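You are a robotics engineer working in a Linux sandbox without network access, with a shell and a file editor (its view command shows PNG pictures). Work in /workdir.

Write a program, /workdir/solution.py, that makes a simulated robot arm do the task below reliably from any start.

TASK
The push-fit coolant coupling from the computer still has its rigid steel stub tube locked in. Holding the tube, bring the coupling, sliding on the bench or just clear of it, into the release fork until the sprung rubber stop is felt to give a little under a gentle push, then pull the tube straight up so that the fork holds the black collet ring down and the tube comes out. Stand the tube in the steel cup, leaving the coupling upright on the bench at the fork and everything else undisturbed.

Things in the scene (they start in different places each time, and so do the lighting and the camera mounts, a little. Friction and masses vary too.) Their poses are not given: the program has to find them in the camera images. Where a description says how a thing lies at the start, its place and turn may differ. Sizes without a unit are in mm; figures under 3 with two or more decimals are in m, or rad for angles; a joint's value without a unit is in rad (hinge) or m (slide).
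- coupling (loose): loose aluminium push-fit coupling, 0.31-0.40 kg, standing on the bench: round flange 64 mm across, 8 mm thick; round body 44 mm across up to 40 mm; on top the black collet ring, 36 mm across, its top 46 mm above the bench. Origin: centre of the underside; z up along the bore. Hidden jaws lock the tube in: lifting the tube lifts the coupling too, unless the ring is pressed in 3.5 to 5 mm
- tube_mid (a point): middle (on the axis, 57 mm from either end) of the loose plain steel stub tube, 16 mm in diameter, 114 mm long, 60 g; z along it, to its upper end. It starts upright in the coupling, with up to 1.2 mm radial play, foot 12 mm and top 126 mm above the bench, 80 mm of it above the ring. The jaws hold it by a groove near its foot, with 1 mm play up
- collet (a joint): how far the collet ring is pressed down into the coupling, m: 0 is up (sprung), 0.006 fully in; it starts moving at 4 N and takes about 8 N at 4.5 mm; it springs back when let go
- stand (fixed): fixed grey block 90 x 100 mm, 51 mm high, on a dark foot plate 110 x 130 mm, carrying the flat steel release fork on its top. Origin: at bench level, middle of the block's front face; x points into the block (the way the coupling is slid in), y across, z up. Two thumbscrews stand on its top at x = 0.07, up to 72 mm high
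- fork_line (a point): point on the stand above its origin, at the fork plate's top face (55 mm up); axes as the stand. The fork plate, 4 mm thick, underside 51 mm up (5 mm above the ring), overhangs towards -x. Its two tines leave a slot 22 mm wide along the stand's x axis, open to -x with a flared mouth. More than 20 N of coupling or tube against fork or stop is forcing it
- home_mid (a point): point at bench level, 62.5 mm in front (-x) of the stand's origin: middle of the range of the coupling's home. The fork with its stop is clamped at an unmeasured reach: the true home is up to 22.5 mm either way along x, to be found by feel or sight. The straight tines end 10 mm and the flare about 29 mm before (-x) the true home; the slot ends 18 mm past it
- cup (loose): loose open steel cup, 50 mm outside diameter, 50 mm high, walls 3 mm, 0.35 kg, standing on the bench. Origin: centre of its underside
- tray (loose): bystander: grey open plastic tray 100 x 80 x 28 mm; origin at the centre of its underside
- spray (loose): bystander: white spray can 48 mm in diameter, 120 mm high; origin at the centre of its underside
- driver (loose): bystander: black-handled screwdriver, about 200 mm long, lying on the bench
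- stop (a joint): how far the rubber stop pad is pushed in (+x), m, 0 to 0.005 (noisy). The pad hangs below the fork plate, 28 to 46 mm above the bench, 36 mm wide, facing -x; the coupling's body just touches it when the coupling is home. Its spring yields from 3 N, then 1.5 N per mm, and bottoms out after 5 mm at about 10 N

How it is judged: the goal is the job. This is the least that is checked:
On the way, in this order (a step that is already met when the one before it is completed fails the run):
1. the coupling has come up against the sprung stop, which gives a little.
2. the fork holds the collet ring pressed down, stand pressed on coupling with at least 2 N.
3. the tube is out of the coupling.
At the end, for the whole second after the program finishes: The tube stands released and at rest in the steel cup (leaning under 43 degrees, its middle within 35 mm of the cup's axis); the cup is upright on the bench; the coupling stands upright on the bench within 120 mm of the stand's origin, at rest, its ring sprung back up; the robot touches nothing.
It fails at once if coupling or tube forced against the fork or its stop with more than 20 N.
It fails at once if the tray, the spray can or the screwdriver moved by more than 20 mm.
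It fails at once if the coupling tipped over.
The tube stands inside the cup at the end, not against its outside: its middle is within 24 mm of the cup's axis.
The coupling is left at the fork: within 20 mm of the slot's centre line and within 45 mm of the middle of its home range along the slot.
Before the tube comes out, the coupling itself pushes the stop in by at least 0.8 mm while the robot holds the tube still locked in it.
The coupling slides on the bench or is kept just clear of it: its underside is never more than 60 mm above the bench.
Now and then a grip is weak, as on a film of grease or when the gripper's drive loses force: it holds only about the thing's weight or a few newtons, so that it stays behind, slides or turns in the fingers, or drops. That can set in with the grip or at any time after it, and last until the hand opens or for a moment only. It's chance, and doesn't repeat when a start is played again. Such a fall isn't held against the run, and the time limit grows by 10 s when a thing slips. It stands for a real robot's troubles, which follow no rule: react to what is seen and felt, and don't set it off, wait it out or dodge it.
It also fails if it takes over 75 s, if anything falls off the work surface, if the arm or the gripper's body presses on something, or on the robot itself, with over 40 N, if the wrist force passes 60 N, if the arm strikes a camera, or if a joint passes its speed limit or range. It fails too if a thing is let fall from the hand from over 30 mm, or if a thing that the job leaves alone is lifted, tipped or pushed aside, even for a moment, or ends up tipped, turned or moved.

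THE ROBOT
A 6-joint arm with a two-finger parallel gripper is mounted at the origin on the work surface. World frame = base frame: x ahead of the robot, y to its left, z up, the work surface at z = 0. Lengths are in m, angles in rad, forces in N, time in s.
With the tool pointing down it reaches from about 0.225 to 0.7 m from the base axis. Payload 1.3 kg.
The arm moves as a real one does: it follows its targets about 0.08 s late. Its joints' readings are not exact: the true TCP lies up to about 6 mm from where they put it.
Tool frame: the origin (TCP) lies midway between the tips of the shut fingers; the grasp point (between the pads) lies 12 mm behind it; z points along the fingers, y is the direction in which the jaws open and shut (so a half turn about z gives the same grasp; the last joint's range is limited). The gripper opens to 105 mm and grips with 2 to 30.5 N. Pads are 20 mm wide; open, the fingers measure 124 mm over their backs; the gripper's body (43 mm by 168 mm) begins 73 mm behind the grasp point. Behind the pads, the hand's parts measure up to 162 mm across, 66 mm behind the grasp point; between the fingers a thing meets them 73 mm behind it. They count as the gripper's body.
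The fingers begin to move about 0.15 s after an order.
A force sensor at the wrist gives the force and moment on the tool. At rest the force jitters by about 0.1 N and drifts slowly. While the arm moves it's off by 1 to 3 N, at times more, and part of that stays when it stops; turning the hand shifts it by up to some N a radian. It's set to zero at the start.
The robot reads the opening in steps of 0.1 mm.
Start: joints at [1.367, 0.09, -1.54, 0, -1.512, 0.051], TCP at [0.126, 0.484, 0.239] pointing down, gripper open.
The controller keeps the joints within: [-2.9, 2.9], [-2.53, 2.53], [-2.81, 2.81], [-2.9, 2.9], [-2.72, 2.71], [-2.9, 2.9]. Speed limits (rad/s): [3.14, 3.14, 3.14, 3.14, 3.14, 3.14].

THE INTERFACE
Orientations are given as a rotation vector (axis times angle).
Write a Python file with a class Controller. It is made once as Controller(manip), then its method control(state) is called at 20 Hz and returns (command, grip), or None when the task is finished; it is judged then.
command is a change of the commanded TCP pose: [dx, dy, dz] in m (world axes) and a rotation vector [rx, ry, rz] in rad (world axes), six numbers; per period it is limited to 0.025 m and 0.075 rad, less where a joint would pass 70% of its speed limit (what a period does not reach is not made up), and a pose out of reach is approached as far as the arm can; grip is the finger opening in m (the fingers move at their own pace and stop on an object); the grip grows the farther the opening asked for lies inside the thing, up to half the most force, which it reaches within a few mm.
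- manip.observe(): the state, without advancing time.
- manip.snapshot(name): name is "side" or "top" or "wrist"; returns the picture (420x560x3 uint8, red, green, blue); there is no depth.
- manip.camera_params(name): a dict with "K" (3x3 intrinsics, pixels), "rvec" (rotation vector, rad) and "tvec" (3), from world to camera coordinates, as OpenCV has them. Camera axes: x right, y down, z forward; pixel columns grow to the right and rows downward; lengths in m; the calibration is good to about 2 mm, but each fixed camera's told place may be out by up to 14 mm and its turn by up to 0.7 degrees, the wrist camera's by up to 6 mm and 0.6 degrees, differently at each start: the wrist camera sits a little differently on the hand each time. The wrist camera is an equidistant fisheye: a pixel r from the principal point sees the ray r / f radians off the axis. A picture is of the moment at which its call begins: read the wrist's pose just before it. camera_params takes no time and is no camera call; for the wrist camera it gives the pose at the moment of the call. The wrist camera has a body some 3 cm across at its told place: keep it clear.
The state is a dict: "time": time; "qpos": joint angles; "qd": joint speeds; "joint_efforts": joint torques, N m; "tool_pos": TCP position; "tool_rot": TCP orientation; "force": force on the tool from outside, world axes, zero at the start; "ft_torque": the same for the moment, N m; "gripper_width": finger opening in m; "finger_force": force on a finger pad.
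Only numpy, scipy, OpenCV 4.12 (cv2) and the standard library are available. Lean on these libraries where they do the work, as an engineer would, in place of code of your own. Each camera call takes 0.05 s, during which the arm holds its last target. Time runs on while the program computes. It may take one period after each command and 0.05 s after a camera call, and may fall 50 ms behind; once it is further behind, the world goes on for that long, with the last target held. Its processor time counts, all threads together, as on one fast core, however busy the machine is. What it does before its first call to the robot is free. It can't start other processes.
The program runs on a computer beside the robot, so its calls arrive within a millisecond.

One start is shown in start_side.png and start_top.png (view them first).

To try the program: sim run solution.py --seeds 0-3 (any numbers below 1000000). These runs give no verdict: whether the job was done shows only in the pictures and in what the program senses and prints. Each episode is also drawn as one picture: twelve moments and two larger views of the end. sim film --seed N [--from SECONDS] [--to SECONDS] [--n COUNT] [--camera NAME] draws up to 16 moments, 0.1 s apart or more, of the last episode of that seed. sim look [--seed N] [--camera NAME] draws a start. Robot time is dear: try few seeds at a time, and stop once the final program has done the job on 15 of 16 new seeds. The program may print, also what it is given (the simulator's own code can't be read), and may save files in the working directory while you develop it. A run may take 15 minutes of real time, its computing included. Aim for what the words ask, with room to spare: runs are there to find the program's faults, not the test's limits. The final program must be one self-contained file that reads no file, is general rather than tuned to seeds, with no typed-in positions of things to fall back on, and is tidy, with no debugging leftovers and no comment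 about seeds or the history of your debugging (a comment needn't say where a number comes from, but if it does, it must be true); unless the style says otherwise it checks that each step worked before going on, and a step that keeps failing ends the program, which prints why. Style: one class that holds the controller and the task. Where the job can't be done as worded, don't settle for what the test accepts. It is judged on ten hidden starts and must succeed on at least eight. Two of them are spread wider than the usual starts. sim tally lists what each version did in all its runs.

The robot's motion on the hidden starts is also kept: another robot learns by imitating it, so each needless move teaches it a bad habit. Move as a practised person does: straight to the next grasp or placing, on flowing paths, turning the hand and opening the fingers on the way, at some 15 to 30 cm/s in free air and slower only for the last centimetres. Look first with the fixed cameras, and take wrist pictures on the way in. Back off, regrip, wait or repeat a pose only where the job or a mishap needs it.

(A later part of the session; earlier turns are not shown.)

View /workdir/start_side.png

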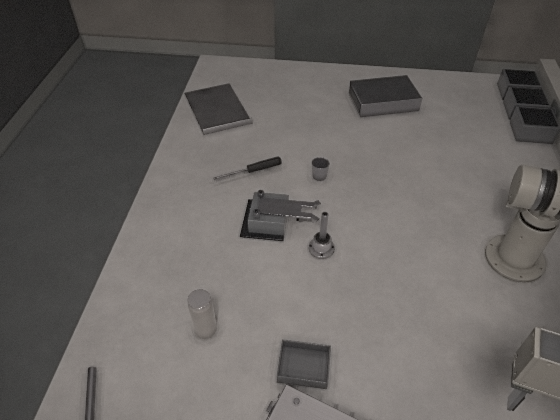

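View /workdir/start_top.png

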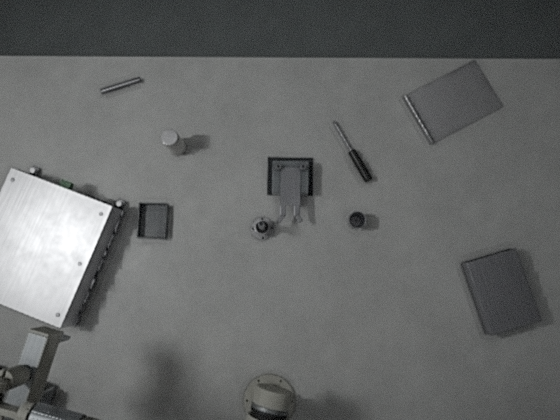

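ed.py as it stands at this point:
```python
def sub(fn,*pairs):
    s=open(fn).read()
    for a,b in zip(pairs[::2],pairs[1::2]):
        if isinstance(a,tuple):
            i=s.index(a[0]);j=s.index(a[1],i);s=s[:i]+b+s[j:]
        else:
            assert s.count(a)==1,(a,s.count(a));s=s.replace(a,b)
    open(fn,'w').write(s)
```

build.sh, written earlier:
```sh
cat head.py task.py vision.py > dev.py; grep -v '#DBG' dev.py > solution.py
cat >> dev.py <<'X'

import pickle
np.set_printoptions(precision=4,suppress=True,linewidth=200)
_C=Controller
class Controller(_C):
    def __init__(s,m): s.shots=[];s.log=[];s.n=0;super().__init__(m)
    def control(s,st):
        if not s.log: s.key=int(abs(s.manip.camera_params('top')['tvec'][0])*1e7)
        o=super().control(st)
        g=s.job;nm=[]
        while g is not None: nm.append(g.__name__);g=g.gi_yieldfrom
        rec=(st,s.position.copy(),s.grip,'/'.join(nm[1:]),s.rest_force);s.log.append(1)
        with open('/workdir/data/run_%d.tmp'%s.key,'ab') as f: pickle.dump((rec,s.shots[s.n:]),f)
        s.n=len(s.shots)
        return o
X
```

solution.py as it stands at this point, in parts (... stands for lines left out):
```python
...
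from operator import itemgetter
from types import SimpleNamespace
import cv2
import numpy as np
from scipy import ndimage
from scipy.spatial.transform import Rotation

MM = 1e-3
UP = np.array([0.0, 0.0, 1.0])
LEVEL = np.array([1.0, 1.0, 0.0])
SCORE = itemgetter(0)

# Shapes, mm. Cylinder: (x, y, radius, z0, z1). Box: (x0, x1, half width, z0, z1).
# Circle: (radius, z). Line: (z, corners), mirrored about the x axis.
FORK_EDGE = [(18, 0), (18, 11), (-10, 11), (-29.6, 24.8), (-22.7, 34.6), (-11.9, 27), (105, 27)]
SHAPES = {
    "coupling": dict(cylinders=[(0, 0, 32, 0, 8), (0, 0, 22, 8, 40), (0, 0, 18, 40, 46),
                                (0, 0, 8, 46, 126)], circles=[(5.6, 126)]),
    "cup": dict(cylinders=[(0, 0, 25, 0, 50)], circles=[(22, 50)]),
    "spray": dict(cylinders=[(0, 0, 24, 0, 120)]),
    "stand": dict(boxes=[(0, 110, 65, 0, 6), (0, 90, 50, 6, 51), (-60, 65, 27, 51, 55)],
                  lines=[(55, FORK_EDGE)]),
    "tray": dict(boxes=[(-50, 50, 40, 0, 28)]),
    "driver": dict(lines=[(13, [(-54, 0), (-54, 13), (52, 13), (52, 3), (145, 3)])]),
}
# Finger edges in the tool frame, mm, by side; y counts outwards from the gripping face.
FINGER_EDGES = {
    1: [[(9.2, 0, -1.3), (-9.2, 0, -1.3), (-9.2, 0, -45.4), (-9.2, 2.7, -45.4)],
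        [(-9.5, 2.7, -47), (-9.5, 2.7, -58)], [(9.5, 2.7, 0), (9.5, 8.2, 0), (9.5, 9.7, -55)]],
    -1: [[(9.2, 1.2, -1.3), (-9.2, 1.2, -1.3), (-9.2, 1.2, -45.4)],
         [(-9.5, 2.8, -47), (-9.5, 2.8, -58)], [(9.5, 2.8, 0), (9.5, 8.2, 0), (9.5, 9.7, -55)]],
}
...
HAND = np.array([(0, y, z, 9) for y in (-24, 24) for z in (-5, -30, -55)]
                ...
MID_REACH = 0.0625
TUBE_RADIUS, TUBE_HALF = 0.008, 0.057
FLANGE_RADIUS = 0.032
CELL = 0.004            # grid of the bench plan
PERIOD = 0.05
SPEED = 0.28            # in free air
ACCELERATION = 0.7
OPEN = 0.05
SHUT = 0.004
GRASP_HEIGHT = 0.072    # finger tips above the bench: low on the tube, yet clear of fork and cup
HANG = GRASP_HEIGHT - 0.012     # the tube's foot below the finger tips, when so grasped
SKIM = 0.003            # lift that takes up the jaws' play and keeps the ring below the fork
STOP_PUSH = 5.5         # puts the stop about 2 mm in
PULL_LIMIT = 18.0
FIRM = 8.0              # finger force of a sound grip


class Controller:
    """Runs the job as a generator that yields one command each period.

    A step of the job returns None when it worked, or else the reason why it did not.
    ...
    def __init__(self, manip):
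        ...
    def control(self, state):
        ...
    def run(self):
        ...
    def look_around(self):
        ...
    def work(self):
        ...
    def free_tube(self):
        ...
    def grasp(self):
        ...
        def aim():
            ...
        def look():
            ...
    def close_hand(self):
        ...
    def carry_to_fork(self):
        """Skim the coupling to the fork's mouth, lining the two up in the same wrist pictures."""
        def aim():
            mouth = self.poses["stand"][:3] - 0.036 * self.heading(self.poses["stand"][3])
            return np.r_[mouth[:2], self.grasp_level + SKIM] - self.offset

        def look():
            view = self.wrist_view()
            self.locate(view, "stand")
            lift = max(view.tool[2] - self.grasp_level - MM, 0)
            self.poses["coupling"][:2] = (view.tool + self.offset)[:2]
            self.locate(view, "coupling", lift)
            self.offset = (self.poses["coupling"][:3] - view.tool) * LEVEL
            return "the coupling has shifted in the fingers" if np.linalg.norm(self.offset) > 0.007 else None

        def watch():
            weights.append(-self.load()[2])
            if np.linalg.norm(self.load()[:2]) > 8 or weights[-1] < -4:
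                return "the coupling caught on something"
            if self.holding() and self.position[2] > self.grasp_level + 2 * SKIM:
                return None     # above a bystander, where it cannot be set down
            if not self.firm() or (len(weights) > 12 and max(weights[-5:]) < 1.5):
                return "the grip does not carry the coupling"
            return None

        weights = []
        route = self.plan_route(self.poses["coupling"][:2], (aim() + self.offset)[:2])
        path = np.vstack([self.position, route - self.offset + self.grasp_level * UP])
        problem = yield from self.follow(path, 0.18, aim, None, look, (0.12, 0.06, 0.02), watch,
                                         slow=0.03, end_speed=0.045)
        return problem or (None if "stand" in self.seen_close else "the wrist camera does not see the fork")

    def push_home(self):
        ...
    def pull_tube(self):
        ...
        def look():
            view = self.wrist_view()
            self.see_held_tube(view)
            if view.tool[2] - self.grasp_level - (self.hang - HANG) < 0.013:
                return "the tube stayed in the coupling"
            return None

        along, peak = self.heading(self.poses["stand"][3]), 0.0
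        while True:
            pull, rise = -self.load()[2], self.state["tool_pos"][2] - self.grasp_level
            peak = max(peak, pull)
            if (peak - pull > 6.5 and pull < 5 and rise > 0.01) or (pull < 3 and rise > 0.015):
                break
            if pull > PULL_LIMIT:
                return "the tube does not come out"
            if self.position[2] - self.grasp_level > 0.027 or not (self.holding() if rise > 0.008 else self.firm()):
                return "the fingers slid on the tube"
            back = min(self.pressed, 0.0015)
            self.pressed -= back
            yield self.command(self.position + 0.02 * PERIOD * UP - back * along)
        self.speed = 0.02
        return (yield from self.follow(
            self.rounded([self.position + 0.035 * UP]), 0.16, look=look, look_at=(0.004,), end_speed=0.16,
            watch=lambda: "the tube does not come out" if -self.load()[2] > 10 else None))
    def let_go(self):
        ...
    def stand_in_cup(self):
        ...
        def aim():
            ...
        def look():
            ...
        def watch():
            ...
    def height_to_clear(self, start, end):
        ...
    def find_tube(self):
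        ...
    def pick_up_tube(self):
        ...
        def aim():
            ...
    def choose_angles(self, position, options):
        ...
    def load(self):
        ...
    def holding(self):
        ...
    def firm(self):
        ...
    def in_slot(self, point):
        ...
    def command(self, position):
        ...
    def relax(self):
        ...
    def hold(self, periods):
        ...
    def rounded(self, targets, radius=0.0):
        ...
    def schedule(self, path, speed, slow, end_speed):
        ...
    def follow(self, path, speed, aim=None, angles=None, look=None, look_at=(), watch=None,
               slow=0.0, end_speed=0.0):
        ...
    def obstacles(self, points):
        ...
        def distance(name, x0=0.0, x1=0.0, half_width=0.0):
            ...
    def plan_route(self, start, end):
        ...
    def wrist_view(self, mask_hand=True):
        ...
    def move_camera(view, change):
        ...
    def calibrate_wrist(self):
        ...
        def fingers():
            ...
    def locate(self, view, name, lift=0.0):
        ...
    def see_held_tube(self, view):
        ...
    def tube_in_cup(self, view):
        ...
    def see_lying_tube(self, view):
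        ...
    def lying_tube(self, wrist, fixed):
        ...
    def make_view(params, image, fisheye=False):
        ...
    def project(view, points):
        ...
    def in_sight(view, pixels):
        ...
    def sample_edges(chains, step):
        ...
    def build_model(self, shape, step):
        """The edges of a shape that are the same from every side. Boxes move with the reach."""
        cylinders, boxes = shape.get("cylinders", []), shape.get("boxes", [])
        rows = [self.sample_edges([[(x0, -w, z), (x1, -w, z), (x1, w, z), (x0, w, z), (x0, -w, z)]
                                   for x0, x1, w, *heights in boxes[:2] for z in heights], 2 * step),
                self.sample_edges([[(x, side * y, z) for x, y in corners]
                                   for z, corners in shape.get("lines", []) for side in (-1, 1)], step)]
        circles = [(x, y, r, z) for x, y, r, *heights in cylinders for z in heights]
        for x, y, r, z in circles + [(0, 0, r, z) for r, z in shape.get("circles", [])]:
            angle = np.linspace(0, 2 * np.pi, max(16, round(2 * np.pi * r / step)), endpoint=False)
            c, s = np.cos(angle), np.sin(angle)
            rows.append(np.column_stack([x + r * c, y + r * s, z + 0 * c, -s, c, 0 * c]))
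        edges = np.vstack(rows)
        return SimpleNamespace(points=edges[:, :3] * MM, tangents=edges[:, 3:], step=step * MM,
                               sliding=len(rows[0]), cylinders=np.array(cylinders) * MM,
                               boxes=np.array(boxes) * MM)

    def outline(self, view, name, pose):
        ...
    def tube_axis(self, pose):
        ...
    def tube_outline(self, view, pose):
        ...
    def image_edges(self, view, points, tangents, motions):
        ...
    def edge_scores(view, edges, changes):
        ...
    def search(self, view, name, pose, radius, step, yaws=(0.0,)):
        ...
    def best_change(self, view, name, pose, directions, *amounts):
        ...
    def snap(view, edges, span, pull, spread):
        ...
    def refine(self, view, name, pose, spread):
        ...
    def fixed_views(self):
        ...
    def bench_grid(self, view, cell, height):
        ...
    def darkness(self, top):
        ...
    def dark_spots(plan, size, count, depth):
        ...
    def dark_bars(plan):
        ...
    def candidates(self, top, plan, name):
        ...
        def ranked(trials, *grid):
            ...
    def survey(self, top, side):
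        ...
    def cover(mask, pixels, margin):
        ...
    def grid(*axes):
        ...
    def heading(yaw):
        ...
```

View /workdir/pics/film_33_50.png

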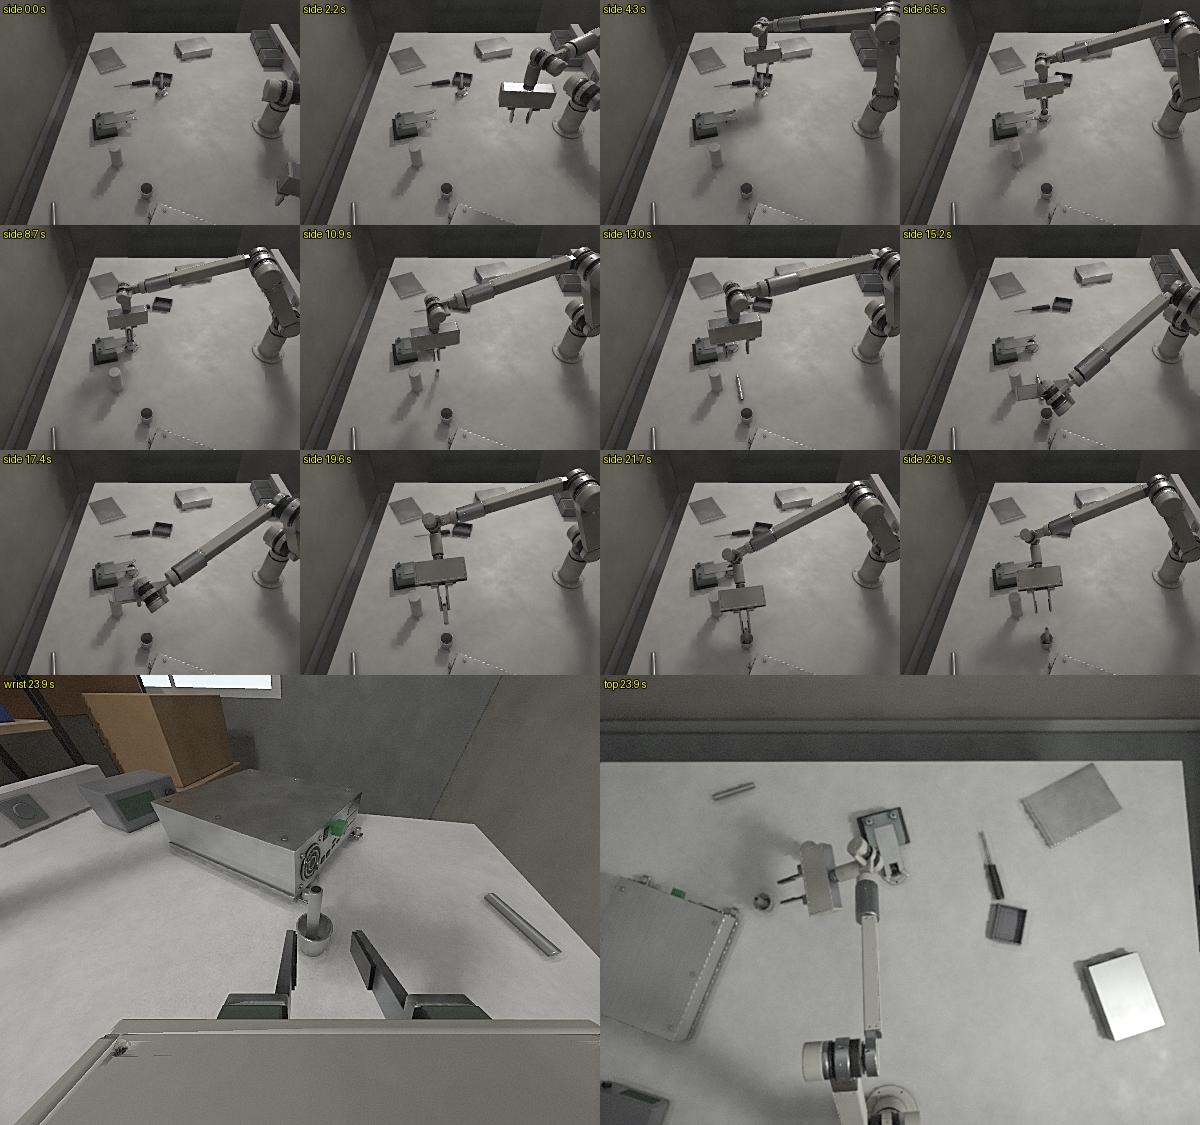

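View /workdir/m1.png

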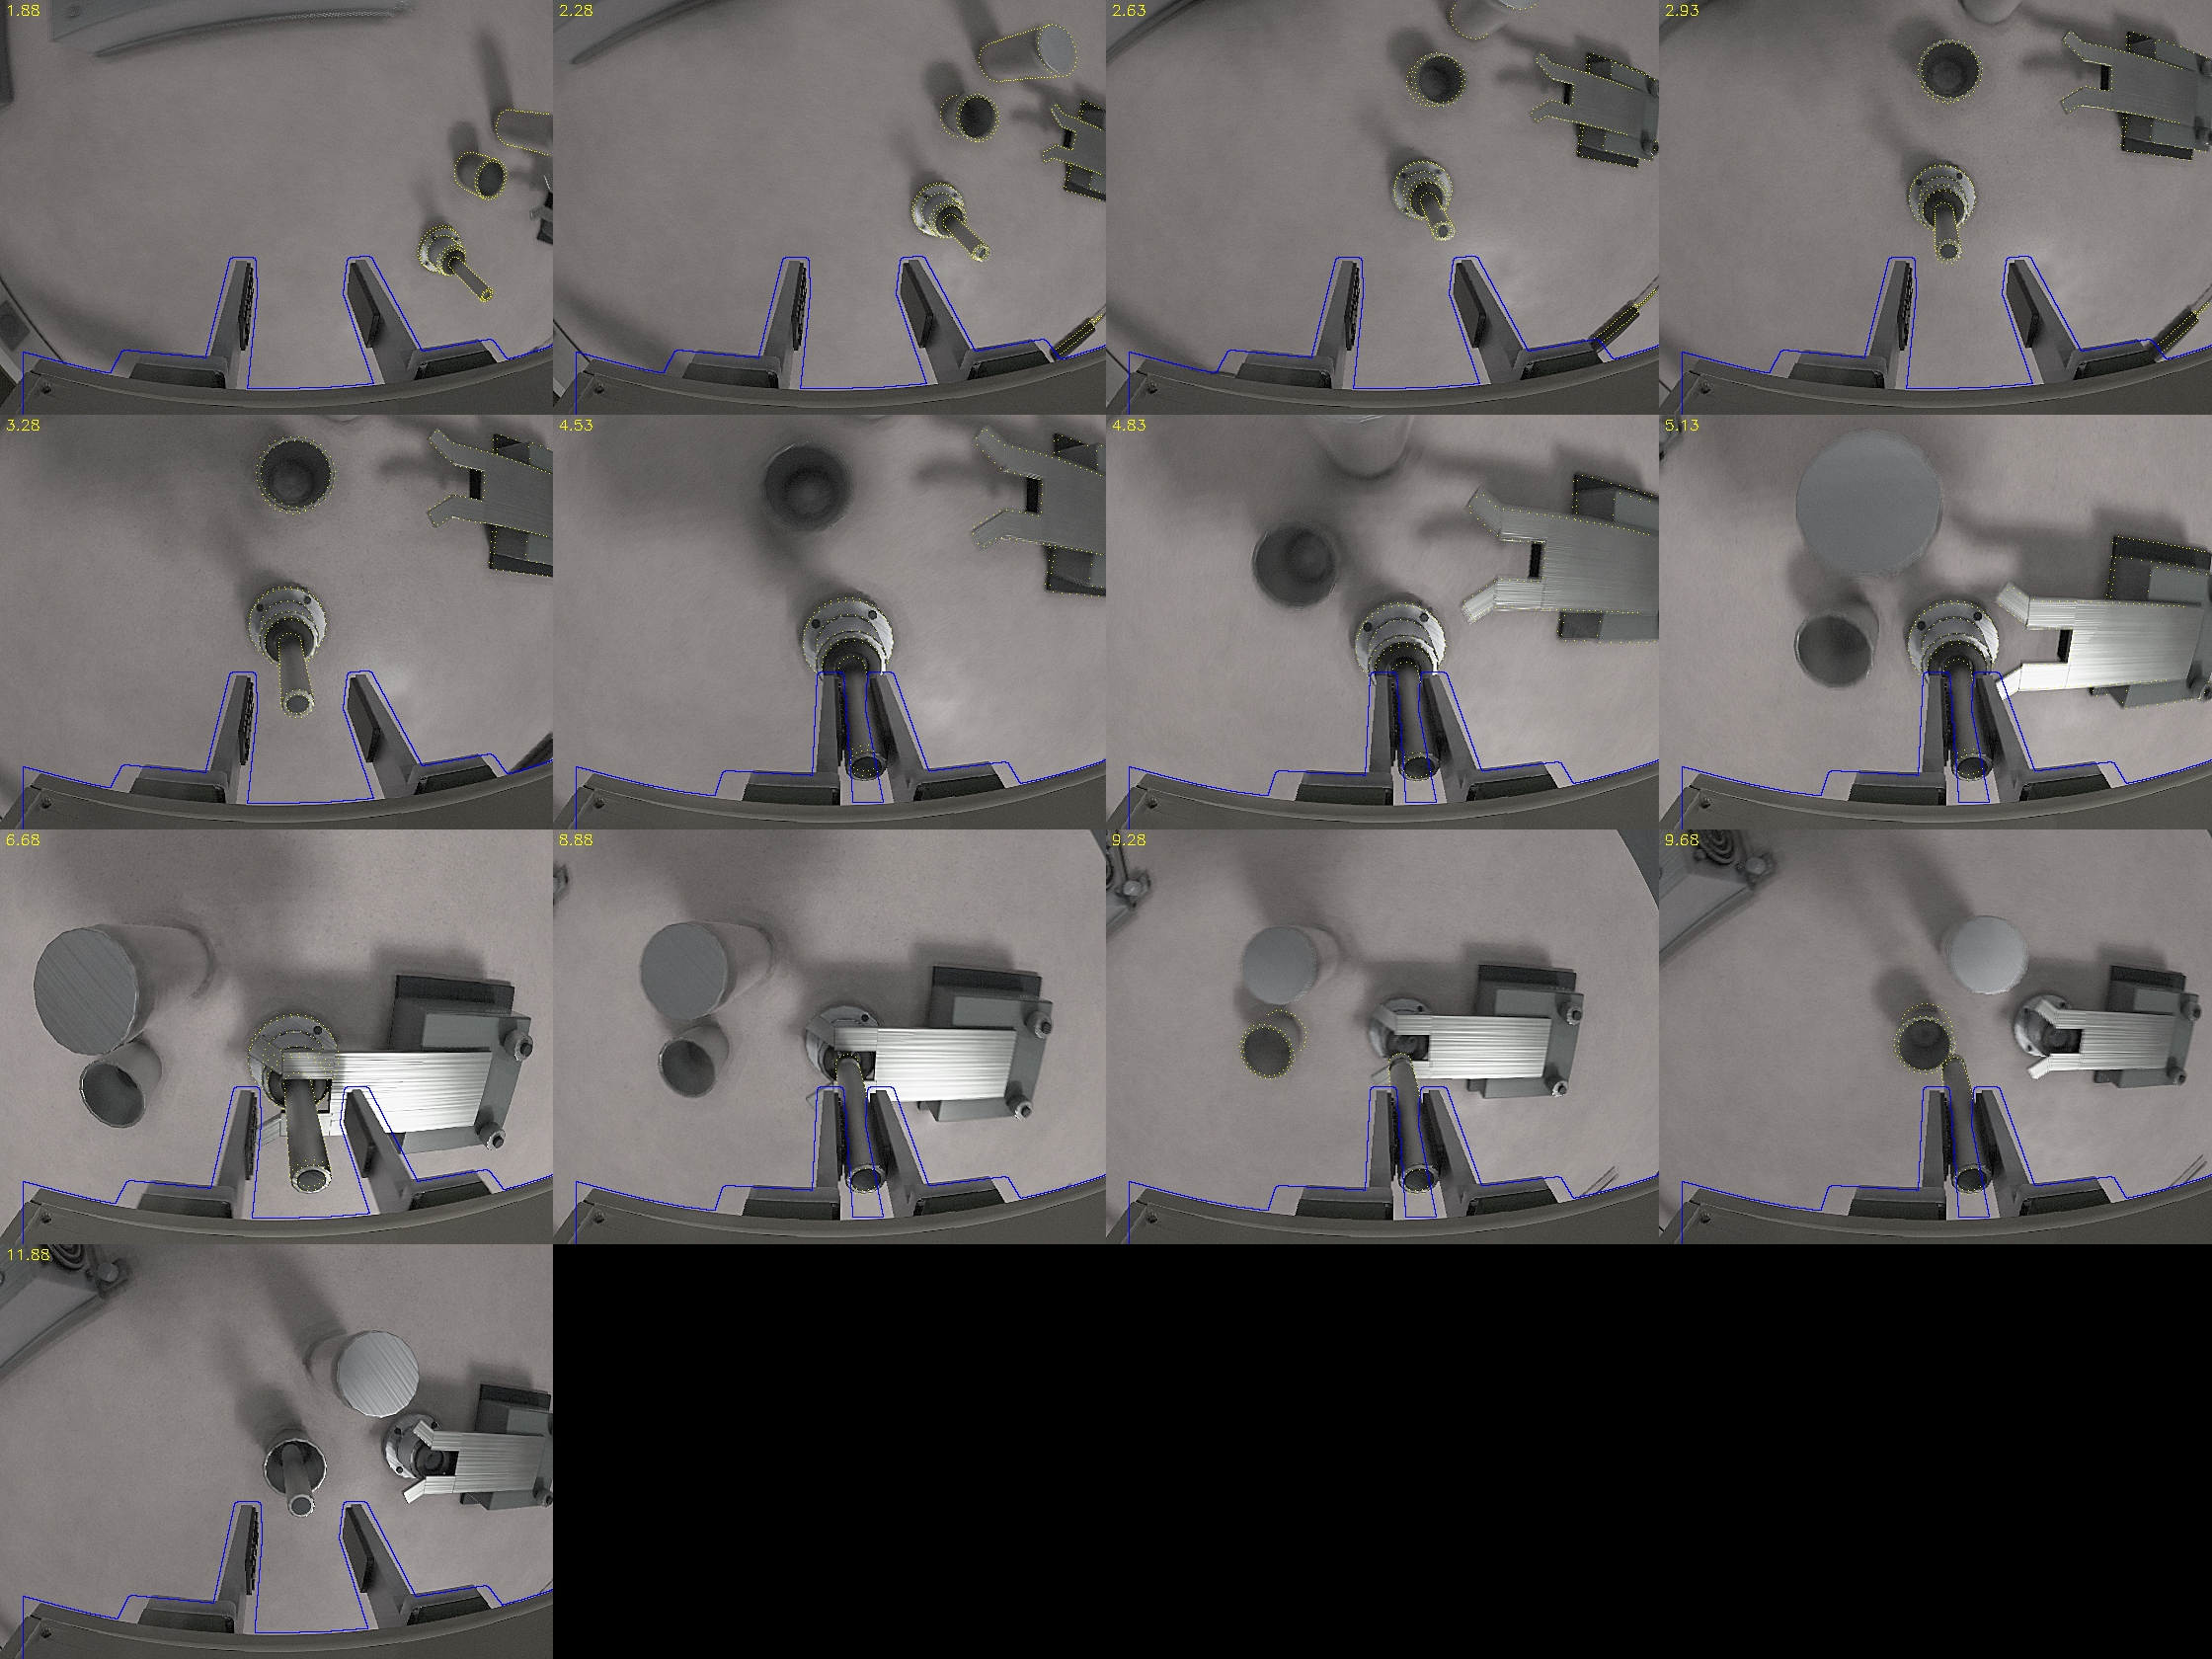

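```bash
cd /workdir; python3 - <<'E'
from ed import sub
sub('task.py',"(0.12, 0.06, 0.02)","(0.11, 0.05, 0.003)","if -self.load()[2] > 10 else","if -self.load()[2] > PULL_LIMIT else")
sub('head.py',"PULL_LIMIT = 18.0\n","PULL_LIMIT = 18.0       # with the coupling's weight; well short of forcing the fork\n",
"# Circle: (radius, z). Line: (z, corners), mirrored about the x axis.","# Circle: (radius, z). Line: (z, corners), mirrored about the x axis. Screen: a box that only hides.",
"(0, 90, 50, 6, 51), (-60, 65, 27, 51, 55)],","(0, 90, 50, 6, 51)], screens=[(-60, 65, 27, 51, 55)],")
sub('vision.py',"in boxes[:2] for","in boxes for","boxes=np.array(boxes) * MM",'boxes=np.array(boxes + shape.get("screens", [])) * MM')
E
ls inject 2>/dev/null; sh build.sh; grep -n "print\|DBG\|seed" solution.py; sim run solution.py --seeds 1000-1003
cat > ends.py <<'E'
import sys,glob,cv2,numpy as np
I=[cv2.putText(cv2.resize(cv2.imread(sorted(glob.glob(f'pics/film_*_{s}.png'))[-1])[675:],None,fx=.85,fy=.85),str(s),(5,40),0,.8,(0,255,255),2) for s in range(int(sys.argv[1]),int(sys.argv[2])+1)]
cv2.imwrite('m1.png',np.vstack([np.hstack(I[i:i+2]) for i in range(0,len(I),2)]))
E
python3 ends.py 1000 1003
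```

View /workdir/m1.png

```text
103:        print(f"Stopped: {problem}." if problem else "The tube stands in the cup.")
120:                print(f"Mishap: {problem}.")
125:                print(f"Mishap: {problem}.")
seed 1000: ran (14.58 s, 0.48 s of it while the program computed)
  peaks (forces smoothed over 0.04 s; joint_speed as a share of its limit): {'wrist_N': 11.71, 'joint_speed': 0.31}
  printed:
    The tube stands in the cup.
seed 1001: ran (13.58 s, 0.48 s of it while the program computed)
  peaks (forces smoothed over 0.04 s; joint_speed as a share of its limit): {'wrist_N': 10.69, 'joint_speed': 0.37}
  printed:
    The tube stands in the cup.
seed 1002: ran (13.88 s, 0.48 s of it while the program computed)
  peaks (forces smoothed over 0.04 s; joint_speed as a share of its limit): {'wrist_N': 11.63, 'joint_speed': 0.32}
  printed:
    The tube stands in the cup.
seed 1003: ran (13.83 s, 0.48 s of it while the program computed)
  peaks (forces smoothed over 0.04 s; joint_speed as a share of its limit): {'wrist_N': 10.78, 'joint_speed': 0.32}
  printed:
    The tube stands in the cup.
seed 1000 drawn, picture: /workdir/pics/film_37_1000.png
seed 1001 drawn, picture: /workdir/pics/film_37_1001.png
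seed 1002 drawn, picture: /workdir/pics/film_37_1002.png
seed 1003 drawn, picture: /workdir/pics/film_37_1003.png
4 run
```

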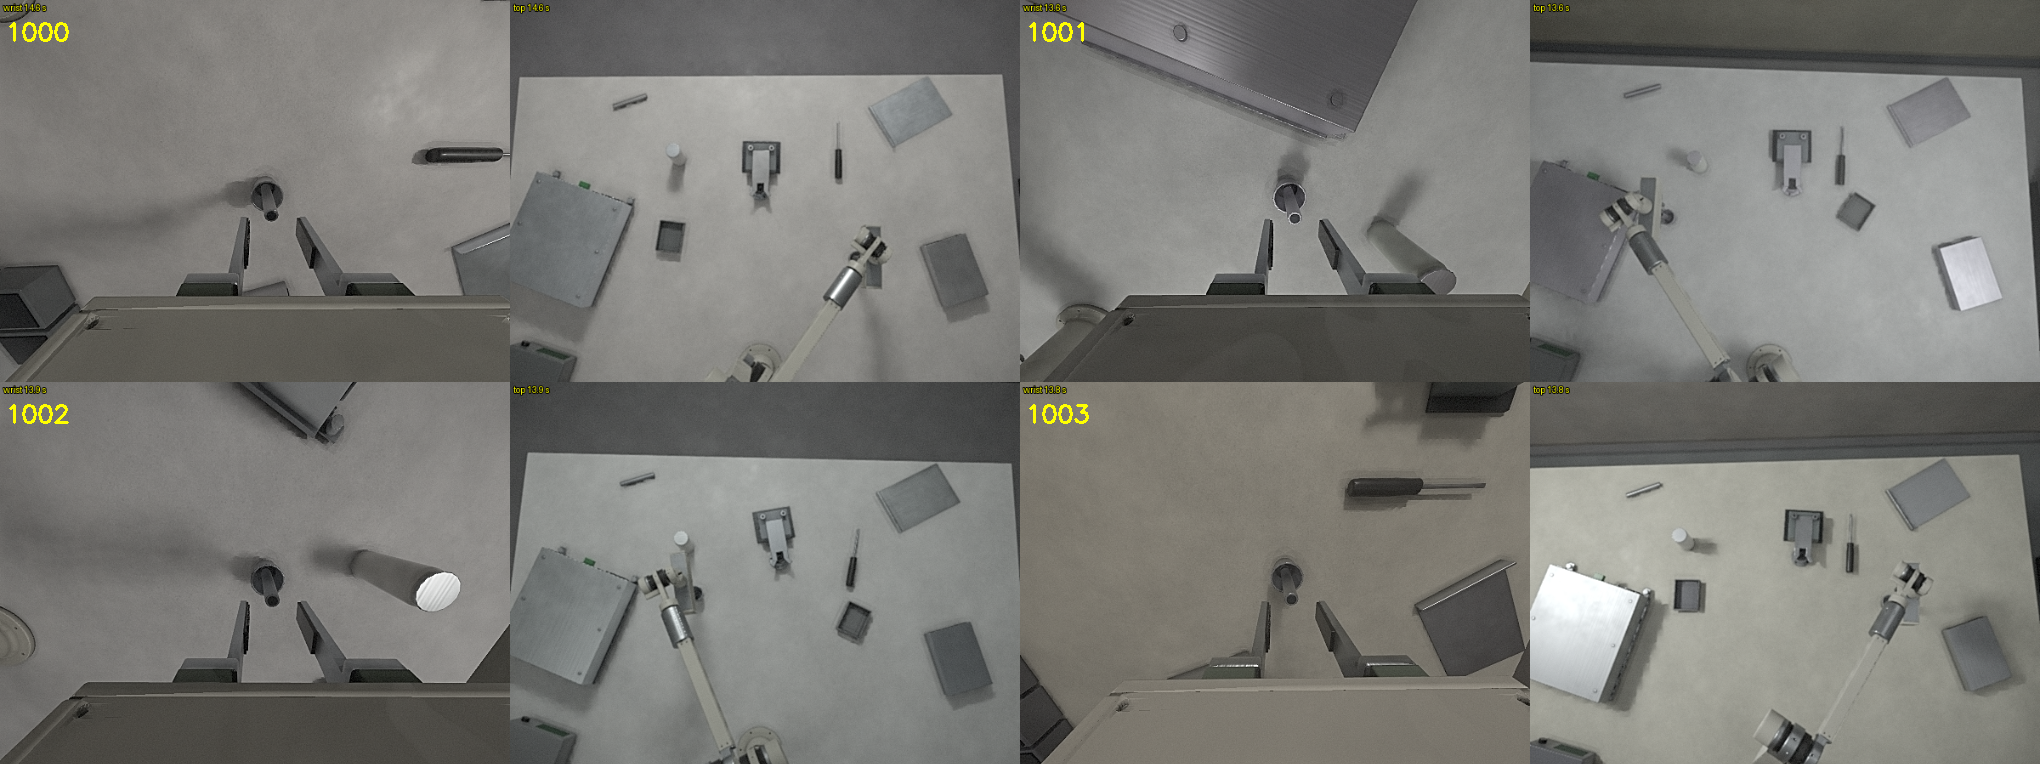

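```bash
cd /workdir; sim run solution.py --seeds 1004-1009 | grep -v drawn; python3 ends.py 1004 1009; sim tally | tail -8
```

View /workdir/m1.png

```text
seed 1004: ran (13.92 s, 0.52 s of it while the program computed)
  peaks (forces smoothed over 0.04 s; joint_speed as a share of its limit): {'wrist_N': 11.64, 'joint_speed': 0.32}
  printed:
    The tube stands in the cup.
seed 1005: ran (1.87 s, 0.47 s of it while the program computed)
  peaks (forces smoothed over 0.04 s; joint_speed as a share of its limit): {'wrist_N': 0.01, 'joint_speed': 0.0}
  printed:
    Stopped: the stand was not found.
seed 1006: ran (14.0 s, 0.5 s of it while the program computed)
  peaks (forces smoothed over 0.04 s; joint_speed as a share of its limit): {'wrist_N': 11.51, 'joint_speed': 0.28}
  printed:
    The tube stands in the cup.
seed 1007: ran (14.39 s, 0.49 s of it while the program computed)
  peaks (forces smoothed over 0.04 s; joint_speed as a share of its limit): {'wrist_N': 10.99, 'joint_speed': 0.26}
  printed:
    The tube stands in the cup.
seed 1008: ran (15.05 s, 0.5 s of it while the program computed)
  peaks (forces smoothed over 0.04 s; joint_speed as a share of its limit): {'wrist_N': 11.02, 'joint_speed': 0.39}
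  printed:
    The tube stands in the cup.
seed 1009: ran (13.09 s, 0.49 s of it while the program computed)
  peaks (forces smoothed over 0.04 s; joint_speed as a share of its limit): {'wrist_N': 11.5, 'joint_speed': 0.37}
  printed:
    The tube stands in the cup.
6 run
version 3, survey.py: 1 runs, on seeds 0; peak wrist force 1 N, highest fall 0 mm, largest shift of a thing to be left alone 0 mm
version 4, dev.py: 1 runs, on seeds 0; peak wrist force 15 N, highest fall 1 mm, largest shift of a thing to be left alone 0 mm
version 5, dev.py: 4 runs, on seeds 1-2,7,31; peak wrist force 11 N, highest fall 3 mm, largest shift of a thing to be left alone 0 mm
version 6, dev.py: 2 runs, on seeds 7,31; peak wrist force 12 N, highest fall 2 mm, largest shift of a thing to be left alone 0 mm
version 7, dev.py: 1 runs, on seeds 3; peak wrist force 11 N, highest fall 81 mm, largest shift of a thing to be left alone 0 mm
version 8, dev.py: 1 runs, on seeds 3; peak wrist force 12 N, highest fall 71 mm, largest shift of a thing to be left alone 0 mm
version 9, dev.py: 3 runs, on seeds 4,19,50; peak wrist force 12 N, highest fall 71 mm, largest shift of a thing to be left alone 0 mm
version 10, solution.py as it stands: 10 runs, on seeds 1000-1009; peak wrist force 12 N, highest fall 3 mm, largest shift of a thing to be left alone 0 mm
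Traceback (most recent call last):
  File "/workdir/ends.py", line 2, in <module>
    I=[cv2.putText(cv2.resize(cv2.imread(sorted(glob.glob(f'pics/film_*_{s}.png'))[-1])[675:],None,fx=.85,fy=.85),str(s),(5,40),0,.8,(0,255,255),2) for s in range(int(sys.argv[1]),int(sys.argv[2])+1)]
                                         ~~~~~~~~~~~~~~~~~~~~~~~~~~~~~~~~~~~~~~~~~^^^^
IndexError: list index out of range
```

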